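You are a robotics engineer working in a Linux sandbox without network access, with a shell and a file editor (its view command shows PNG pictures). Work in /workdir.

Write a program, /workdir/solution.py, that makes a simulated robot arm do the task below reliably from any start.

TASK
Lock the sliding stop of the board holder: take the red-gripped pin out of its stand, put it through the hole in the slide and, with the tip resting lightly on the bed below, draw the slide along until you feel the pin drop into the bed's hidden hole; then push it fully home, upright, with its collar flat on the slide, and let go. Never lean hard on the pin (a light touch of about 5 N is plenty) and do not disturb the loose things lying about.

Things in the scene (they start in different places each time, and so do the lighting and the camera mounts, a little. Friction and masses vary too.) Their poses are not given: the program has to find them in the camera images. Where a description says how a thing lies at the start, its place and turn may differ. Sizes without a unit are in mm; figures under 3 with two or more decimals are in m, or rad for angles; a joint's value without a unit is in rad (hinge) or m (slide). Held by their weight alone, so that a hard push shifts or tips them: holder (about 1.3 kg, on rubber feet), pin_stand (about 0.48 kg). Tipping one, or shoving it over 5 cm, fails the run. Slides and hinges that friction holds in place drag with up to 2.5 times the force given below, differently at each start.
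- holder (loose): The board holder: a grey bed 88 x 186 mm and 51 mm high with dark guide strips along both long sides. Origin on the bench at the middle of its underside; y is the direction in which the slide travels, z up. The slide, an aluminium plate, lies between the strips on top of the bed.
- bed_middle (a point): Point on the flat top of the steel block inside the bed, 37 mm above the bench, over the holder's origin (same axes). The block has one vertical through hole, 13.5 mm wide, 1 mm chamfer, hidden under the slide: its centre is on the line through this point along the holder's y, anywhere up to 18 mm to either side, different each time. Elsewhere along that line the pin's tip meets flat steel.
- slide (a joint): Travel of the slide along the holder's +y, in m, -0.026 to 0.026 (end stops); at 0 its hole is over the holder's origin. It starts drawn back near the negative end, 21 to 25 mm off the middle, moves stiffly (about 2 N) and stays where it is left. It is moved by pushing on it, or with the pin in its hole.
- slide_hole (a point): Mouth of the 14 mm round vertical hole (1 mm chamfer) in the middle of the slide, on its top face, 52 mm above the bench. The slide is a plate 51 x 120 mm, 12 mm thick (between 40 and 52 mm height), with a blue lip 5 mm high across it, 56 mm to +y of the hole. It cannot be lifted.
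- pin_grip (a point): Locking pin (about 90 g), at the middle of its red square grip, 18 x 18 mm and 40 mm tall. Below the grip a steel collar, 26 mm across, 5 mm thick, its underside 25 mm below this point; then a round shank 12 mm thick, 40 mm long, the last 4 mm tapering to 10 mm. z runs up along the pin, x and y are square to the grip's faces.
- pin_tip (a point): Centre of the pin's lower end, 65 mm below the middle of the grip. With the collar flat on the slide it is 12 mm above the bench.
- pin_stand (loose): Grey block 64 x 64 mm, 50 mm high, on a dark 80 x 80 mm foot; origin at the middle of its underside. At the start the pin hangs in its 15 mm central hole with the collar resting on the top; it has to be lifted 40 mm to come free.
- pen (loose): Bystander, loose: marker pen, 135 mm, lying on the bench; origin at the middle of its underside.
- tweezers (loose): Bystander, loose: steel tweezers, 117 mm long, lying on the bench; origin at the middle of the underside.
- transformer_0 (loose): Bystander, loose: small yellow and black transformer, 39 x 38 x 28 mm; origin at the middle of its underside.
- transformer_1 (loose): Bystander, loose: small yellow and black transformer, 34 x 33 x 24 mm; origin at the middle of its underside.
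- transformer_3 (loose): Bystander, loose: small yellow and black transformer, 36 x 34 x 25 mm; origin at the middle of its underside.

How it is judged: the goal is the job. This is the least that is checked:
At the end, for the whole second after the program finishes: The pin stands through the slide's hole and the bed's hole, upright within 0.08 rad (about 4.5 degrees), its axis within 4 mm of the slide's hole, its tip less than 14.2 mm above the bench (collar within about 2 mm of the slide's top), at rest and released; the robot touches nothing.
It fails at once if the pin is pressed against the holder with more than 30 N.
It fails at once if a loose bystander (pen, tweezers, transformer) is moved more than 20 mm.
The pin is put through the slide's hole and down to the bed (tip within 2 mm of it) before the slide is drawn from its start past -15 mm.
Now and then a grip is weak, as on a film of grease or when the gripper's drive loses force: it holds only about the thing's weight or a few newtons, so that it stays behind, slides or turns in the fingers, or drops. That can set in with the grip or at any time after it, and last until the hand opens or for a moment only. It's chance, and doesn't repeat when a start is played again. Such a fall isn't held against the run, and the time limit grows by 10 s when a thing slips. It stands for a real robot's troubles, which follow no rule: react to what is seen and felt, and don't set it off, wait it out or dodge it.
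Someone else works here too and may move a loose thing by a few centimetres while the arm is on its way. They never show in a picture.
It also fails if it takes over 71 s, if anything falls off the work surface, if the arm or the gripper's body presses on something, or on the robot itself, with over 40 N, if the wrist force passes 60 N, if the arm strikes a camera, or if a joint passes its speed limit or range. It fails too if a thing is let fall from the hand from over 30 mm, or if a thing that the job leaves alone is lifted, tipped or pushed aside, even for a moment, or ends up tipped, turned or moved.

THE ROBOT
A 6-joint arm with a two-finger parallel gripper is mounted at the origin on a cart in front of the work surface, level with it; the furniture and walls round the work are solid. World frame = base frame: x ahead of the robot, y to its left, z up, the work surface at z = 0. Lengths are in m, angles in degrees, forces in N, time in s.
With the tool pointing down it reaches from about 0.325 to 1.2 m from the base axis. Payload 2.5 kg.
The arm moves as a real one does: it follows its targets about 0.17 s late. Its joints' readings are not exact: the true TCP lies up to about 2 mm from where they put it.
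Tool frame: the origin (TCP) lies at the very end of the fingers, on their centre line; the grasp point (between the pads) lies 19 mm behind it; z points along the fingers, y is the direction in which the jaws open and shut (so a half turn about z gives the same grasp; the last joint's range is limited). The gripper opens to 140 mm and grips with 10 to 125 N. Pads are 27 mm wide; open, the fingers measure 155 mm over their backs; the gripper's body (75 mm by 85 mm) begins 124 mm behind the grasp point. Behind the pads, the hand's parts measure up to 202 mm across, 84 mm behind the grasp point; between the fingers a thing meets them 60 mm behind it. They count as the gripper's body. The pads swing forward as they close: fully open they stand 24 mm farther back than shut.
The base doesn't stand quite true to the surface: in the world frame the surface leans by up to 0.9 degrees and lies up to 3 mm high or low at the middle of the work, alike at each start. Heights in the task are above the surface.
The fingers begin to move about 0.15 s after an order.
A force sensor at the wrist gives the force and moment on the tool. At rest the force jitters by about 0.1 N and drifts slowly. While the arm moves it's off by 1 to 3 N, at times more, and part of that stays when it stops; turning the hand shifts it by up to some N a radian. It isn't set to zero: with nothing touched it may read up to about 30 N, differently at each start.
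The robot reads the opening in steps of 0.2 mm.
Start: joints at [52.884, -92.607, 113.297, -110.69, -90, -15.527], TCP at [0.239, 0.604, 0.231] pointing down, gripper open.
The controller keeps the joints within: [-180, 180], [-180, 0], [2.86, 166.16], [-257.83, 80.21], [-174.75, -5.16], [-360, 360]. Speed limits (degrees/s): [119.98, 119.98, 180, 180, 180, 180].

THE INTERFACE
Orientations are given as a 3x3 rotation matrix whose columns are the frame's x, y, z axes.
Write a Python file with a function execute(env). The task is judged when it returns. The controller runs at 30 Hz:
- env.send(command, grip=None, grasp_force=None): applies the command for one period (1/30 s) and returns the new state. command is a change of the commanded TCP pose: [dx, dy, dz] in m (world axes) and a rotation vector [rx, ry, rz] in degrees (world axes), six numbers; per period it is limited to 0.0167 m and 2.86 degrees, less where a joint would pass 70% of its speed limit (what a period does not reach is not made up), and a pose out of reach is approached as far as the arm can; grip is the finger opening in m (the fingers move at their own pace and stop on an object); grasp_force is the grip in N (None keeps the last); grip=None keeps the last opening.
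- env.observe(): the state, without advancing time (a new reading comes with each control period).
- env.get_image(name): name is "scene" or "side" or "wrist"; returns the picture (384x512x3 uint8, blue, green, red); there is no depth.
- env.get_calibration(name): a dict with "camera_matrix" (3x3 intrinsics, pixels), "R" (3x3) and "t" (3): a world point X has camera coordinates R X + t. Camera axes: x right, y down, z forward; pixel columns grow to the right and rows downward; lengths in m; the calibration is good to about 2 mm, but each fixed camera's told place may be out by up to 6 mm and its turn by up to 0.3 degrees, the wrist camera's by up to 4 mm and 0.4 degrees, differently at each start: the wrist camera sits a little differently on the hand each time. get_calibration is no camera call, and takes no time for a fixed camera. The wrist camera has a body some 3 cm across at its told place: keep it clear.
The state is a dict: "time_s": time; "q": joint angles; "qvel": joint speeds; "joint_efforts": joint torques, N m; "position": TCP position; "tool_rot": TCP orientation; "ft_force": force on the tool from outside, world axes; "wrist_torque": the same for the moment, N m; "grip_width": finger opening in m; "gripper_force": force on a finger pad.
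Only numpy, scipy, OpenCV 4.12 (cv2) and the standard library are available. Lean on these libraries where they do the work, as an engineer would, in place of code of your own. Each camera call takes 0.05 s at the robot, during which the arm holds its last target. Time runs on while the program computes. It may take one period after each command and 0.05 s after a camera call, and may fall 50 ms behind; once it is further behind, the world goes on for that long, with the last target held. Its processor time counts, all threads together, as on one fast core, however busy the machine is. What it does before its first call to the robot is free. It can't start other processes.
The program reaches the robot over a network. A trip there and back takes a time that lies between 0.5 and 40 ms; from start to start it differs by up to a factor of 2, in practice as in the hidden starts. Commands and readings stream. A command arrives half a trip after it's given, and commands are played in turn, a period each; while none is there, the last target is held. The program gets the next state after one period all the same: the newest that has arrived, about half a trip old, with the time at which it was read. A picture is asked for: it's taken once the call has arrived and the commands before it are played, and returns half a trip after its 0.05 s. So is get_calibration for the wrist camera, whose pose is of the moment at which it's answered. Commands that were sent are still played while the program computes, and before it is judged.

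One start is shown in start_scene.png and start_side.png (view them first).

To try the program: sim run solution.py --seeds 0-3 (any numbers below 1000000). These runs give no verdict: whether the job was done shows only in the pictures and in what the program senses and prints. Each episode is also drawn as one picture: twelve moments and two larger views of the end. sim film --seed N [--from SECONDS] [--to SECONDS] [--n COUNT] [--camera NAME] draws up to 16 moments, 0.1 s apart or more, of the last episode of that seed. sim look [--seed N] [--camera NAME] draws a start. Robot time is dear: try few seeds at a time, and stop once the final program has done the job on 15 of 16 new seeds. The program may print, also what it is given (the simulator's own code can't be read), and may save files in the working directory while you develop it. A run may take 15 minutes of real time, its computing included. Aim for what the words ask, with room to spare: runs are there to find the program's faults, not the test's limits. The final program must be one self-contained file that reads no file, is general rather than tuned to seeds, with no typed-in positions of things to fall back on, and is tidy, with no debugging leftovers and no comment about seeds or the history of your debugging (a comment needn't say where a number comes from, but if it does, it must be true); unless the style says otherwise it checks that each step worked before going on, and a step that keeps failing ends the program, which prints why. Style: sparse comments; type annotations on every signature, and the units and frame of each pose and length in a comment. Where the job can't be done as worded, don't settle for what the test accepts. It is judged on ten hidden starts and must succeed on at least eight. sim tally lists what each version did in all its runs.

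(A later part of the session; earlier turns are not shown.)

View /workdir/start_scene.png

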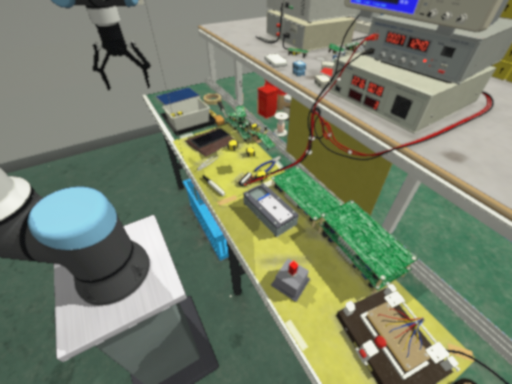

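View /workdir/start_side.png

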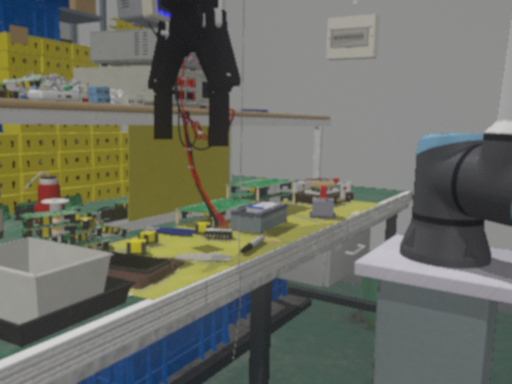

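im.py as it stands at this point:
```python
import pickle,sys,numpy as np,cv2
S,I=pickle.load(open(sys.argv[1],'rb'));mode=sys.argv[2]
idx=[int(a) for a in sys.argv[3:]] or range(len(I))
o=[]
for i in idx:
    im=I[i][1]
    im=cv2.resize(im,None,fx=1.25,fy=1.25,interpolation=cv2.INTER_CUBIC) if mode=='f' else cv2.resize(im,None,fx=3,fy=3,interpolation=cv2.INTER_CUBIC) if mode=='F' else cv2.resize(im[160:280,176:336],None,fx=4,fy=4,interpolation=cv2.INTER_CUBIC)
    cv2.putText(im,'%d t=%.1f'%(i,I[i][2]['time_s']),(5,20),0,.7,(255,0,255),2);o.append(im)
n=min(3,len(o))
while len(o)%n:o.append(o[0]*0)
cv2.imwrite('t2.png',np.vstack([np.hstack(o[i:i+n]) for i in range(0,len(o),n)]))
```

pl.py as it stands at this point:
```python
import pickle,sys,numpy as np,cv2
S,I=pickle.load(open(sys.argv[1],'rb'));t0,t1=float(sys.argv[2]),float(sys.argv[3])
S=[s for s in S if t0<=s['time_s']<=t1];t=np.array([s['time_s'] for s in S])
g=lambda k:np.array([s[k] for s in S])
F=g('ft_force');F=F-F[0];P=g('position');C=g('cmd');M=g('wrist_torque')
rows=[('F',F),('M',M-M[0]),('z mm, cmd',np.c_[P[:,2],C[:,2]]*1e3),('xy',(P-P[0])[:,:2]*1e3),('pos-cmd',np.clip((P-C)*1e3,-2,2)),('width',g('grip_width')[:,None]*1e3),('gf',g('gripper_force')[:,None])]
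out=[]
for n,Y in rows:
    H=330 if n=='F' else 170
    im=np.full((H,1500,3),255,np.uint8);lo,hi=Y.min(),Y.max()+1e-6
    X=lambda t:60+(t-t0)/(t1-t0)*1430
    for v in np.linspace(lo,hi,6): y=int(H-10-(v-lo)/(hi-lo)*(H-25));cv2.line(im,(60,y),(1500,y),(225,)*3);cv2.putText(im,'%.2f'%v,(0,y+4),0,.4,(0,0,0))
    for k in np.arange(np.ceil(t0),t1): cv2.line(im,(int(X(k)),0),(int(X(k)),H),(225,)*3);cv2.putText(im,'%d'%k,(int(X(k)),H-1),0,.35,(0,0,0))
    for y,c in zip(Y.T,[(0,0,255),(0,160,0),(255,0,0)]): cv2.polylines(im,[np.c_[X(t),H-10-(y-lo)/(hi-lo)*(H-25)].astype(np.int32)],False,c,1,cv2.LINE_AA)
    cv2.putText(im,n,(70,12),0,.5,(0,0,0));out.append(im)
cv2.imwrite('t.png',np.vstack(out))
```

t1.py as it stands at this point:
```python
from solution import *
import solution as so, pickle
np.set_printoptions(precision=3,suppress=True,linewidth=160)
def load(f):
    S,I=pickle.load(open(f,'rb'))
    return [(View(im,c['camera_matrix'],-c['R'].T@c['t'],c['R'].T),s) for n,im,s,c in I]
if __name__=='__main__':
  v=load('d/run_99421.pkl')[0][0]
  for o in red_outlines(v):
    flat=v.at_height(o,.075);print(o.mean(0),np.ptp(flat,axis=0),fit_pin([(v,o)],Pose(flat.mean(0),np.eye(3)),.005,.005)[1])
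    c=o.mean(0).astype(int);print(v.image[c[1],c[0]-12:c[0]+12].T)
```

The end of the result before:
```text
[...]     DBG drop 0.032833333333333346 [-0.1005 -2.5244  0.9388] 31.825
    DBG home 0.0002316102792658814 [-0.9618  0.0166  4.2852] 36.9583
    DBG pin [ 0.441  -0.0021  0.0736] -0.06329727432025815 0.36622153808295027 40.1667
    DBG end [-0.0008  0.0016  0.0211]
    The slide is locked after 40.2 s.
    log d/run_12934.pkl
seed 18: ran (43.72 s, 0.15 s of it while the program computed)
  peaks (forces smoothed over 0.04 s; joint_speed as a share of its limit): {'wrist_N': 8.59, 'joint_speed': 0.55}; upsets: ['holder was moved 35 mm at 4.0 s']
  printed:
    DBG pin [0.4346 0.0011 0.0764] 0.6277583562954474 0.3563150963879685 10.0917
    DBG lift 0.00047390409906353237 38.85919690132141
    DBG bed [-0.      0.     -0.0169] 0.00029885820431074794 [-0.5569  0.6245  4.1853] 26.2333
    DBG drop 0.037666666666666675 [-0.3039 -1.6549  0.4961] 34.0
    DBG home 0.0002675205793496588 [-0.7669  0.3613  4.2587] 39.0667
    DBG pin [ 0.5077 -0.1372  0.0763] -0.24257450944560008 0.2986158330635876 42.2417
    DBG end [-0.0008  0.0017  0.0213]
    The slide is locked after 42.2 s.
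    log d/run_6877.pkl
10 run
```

```bash
cd /workdir; python3 im.py d/run_16320.pkl z 5 6 7 10 11 12 15 16 17 18 20 21; python3 pl.py d/run_16320.pkl 11 50
```

View /workdir/t.png

View /workdir/t2.png

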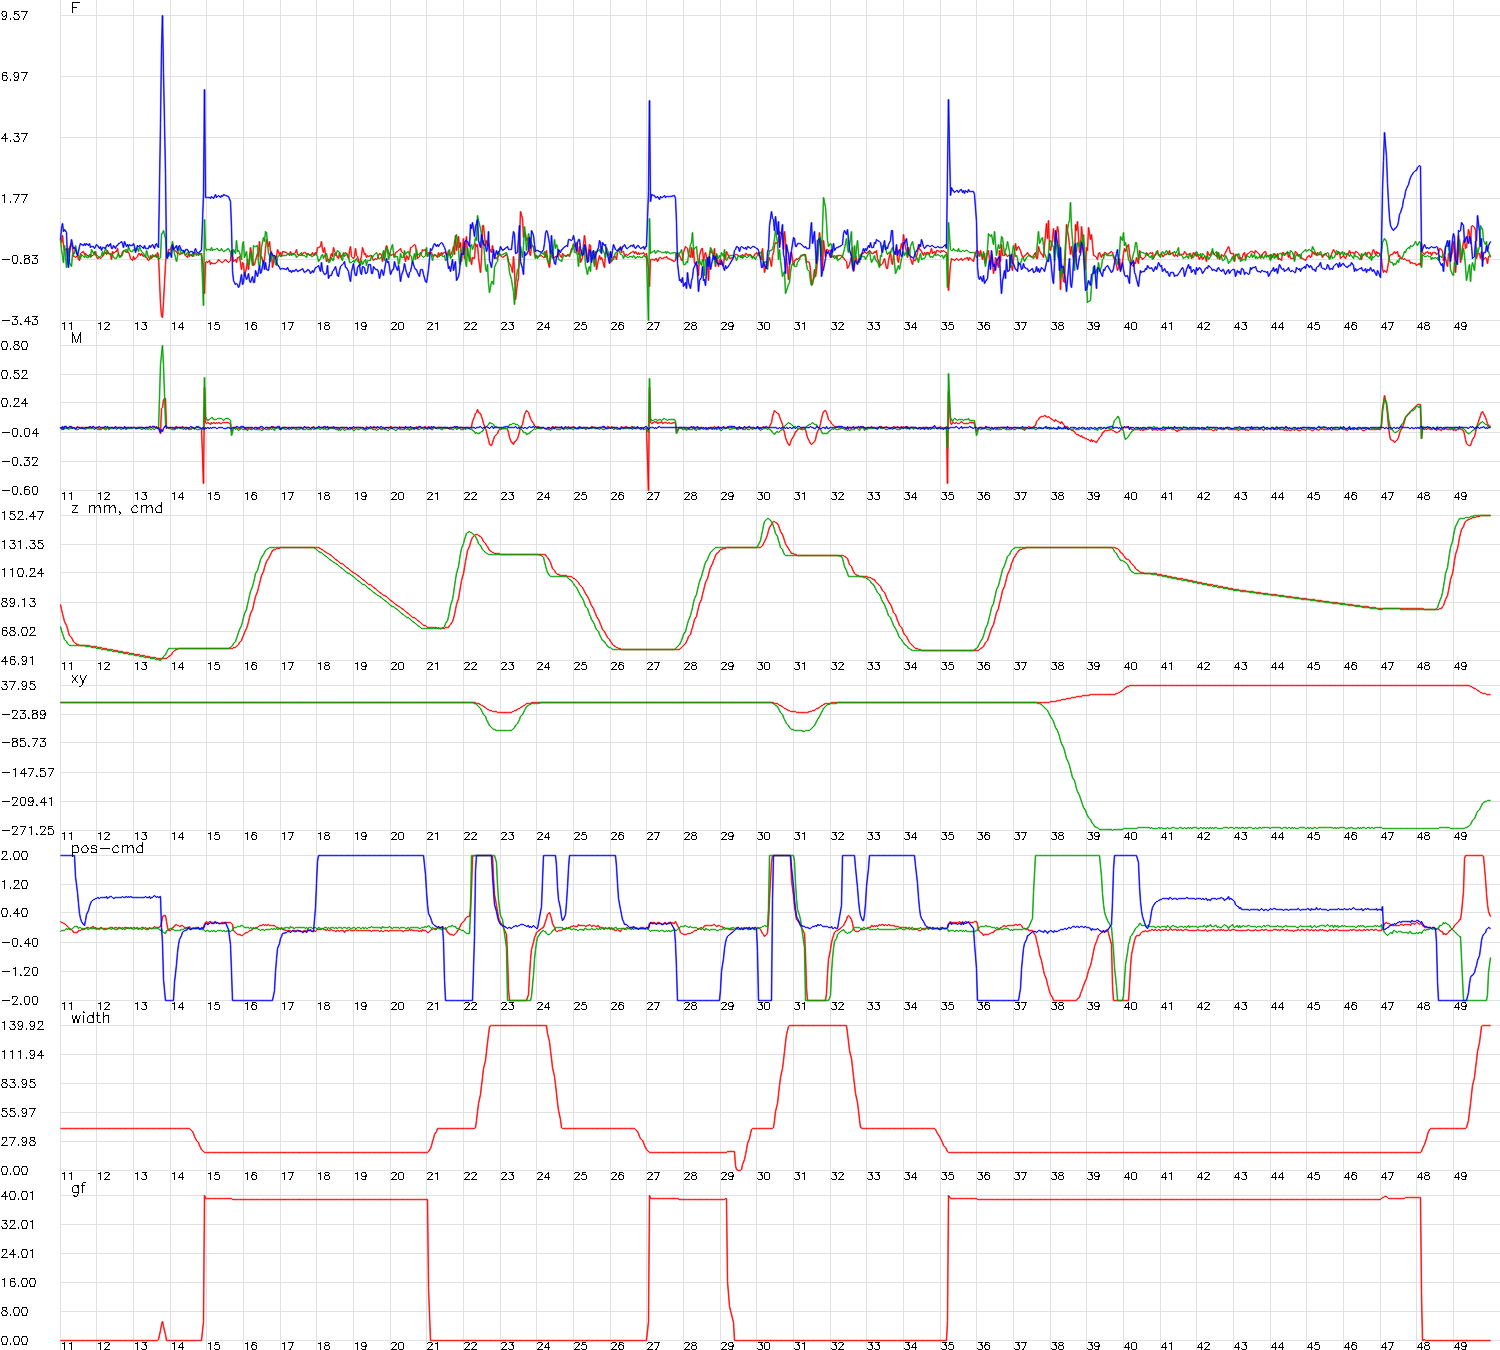

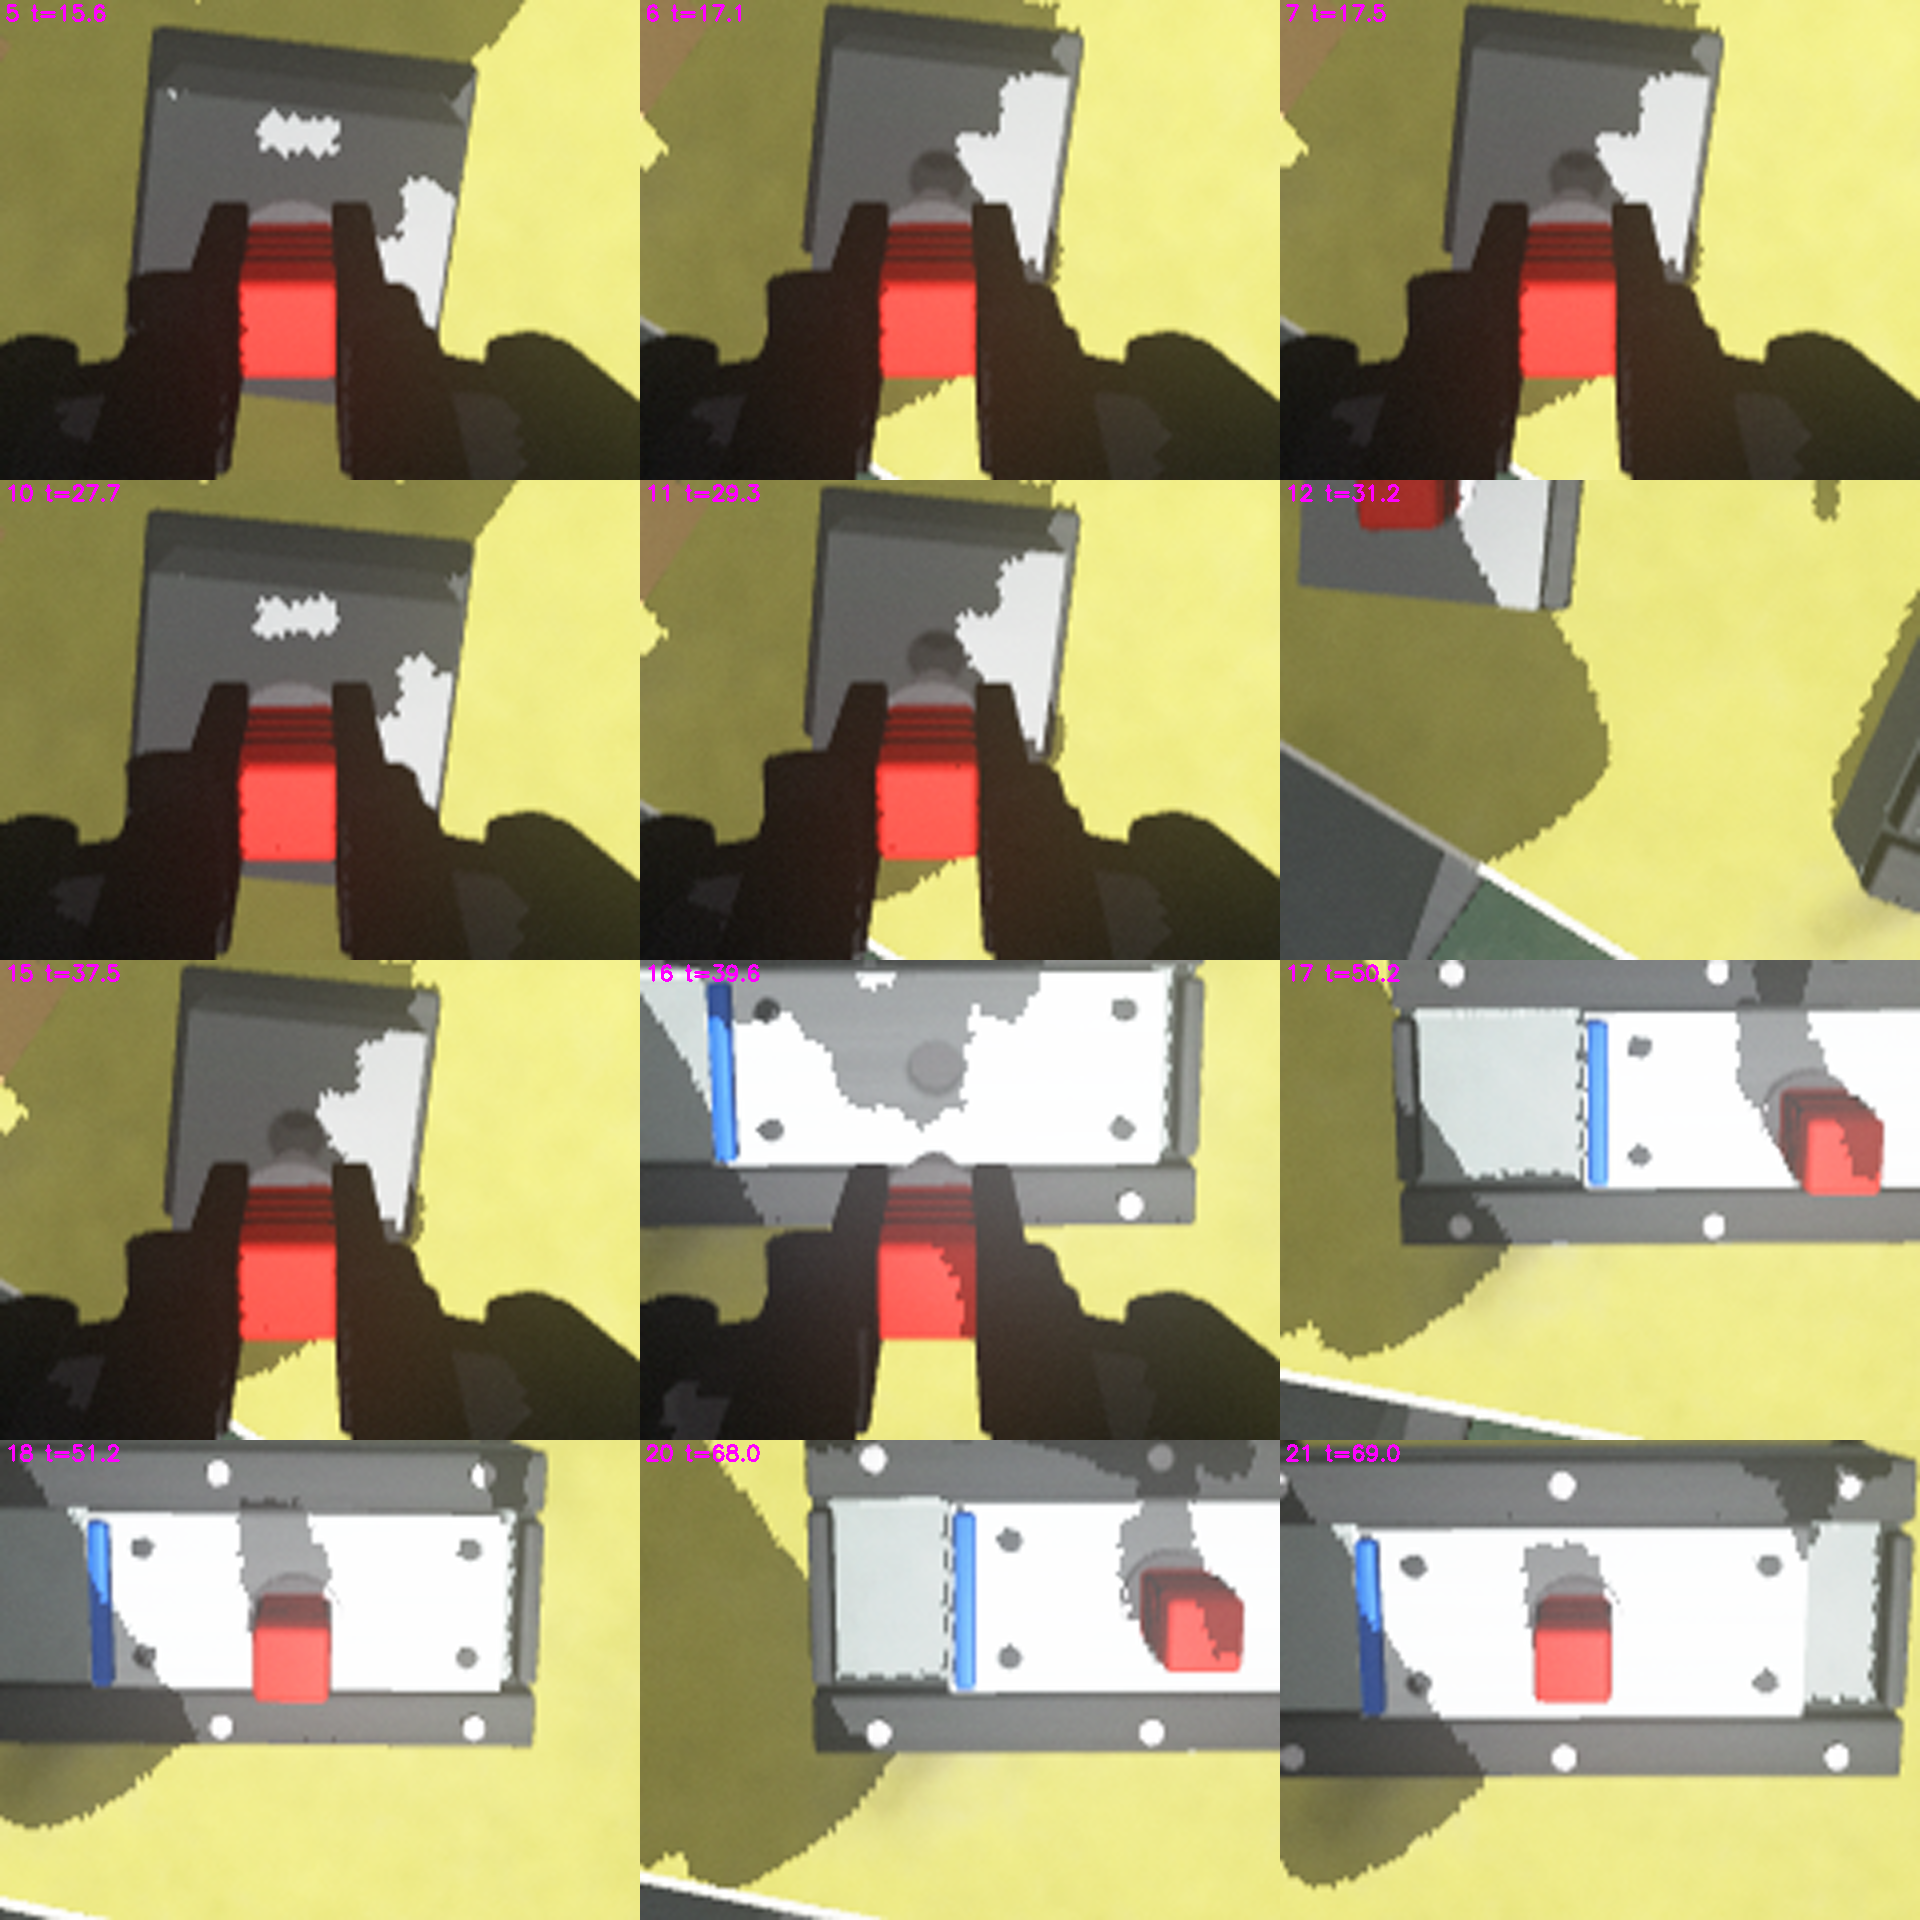

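```bash
cd /workdir; cat > t3.py <<'E'
from t1 import *
o=[]
for f in ('99421','12022','7470'):
    L=load(f'd/run_{f}.pkl');row=[]
    for v,s in (L[-4:-2] if f=='12022' else L[-2:]):
        r=min(red_outlines(v),key=lambda o:np.linalg.norm(o.mean(0)-[256,190]));c=r.mean(0).astype(int)-30
        im=cv2.resize(v.image[c[1]:c[1]+60,c[0]:c[0]+60],None,fx=8,fy=8,interpolation=cv2.INTER_NEAREST)
        cv2.polylines(im,[((r-c+.5)*8).astype(np.int32)],True,(0,255,0));row.append(im)
    o.append(np.vstack(row))
cv2.imwrite('t2.png',np.hstack(o))
E
python3 t3.py; python3 pl.py d/run_7470.pkl 14 30
```

View /workdir/t2.png

View /workdir/t.png

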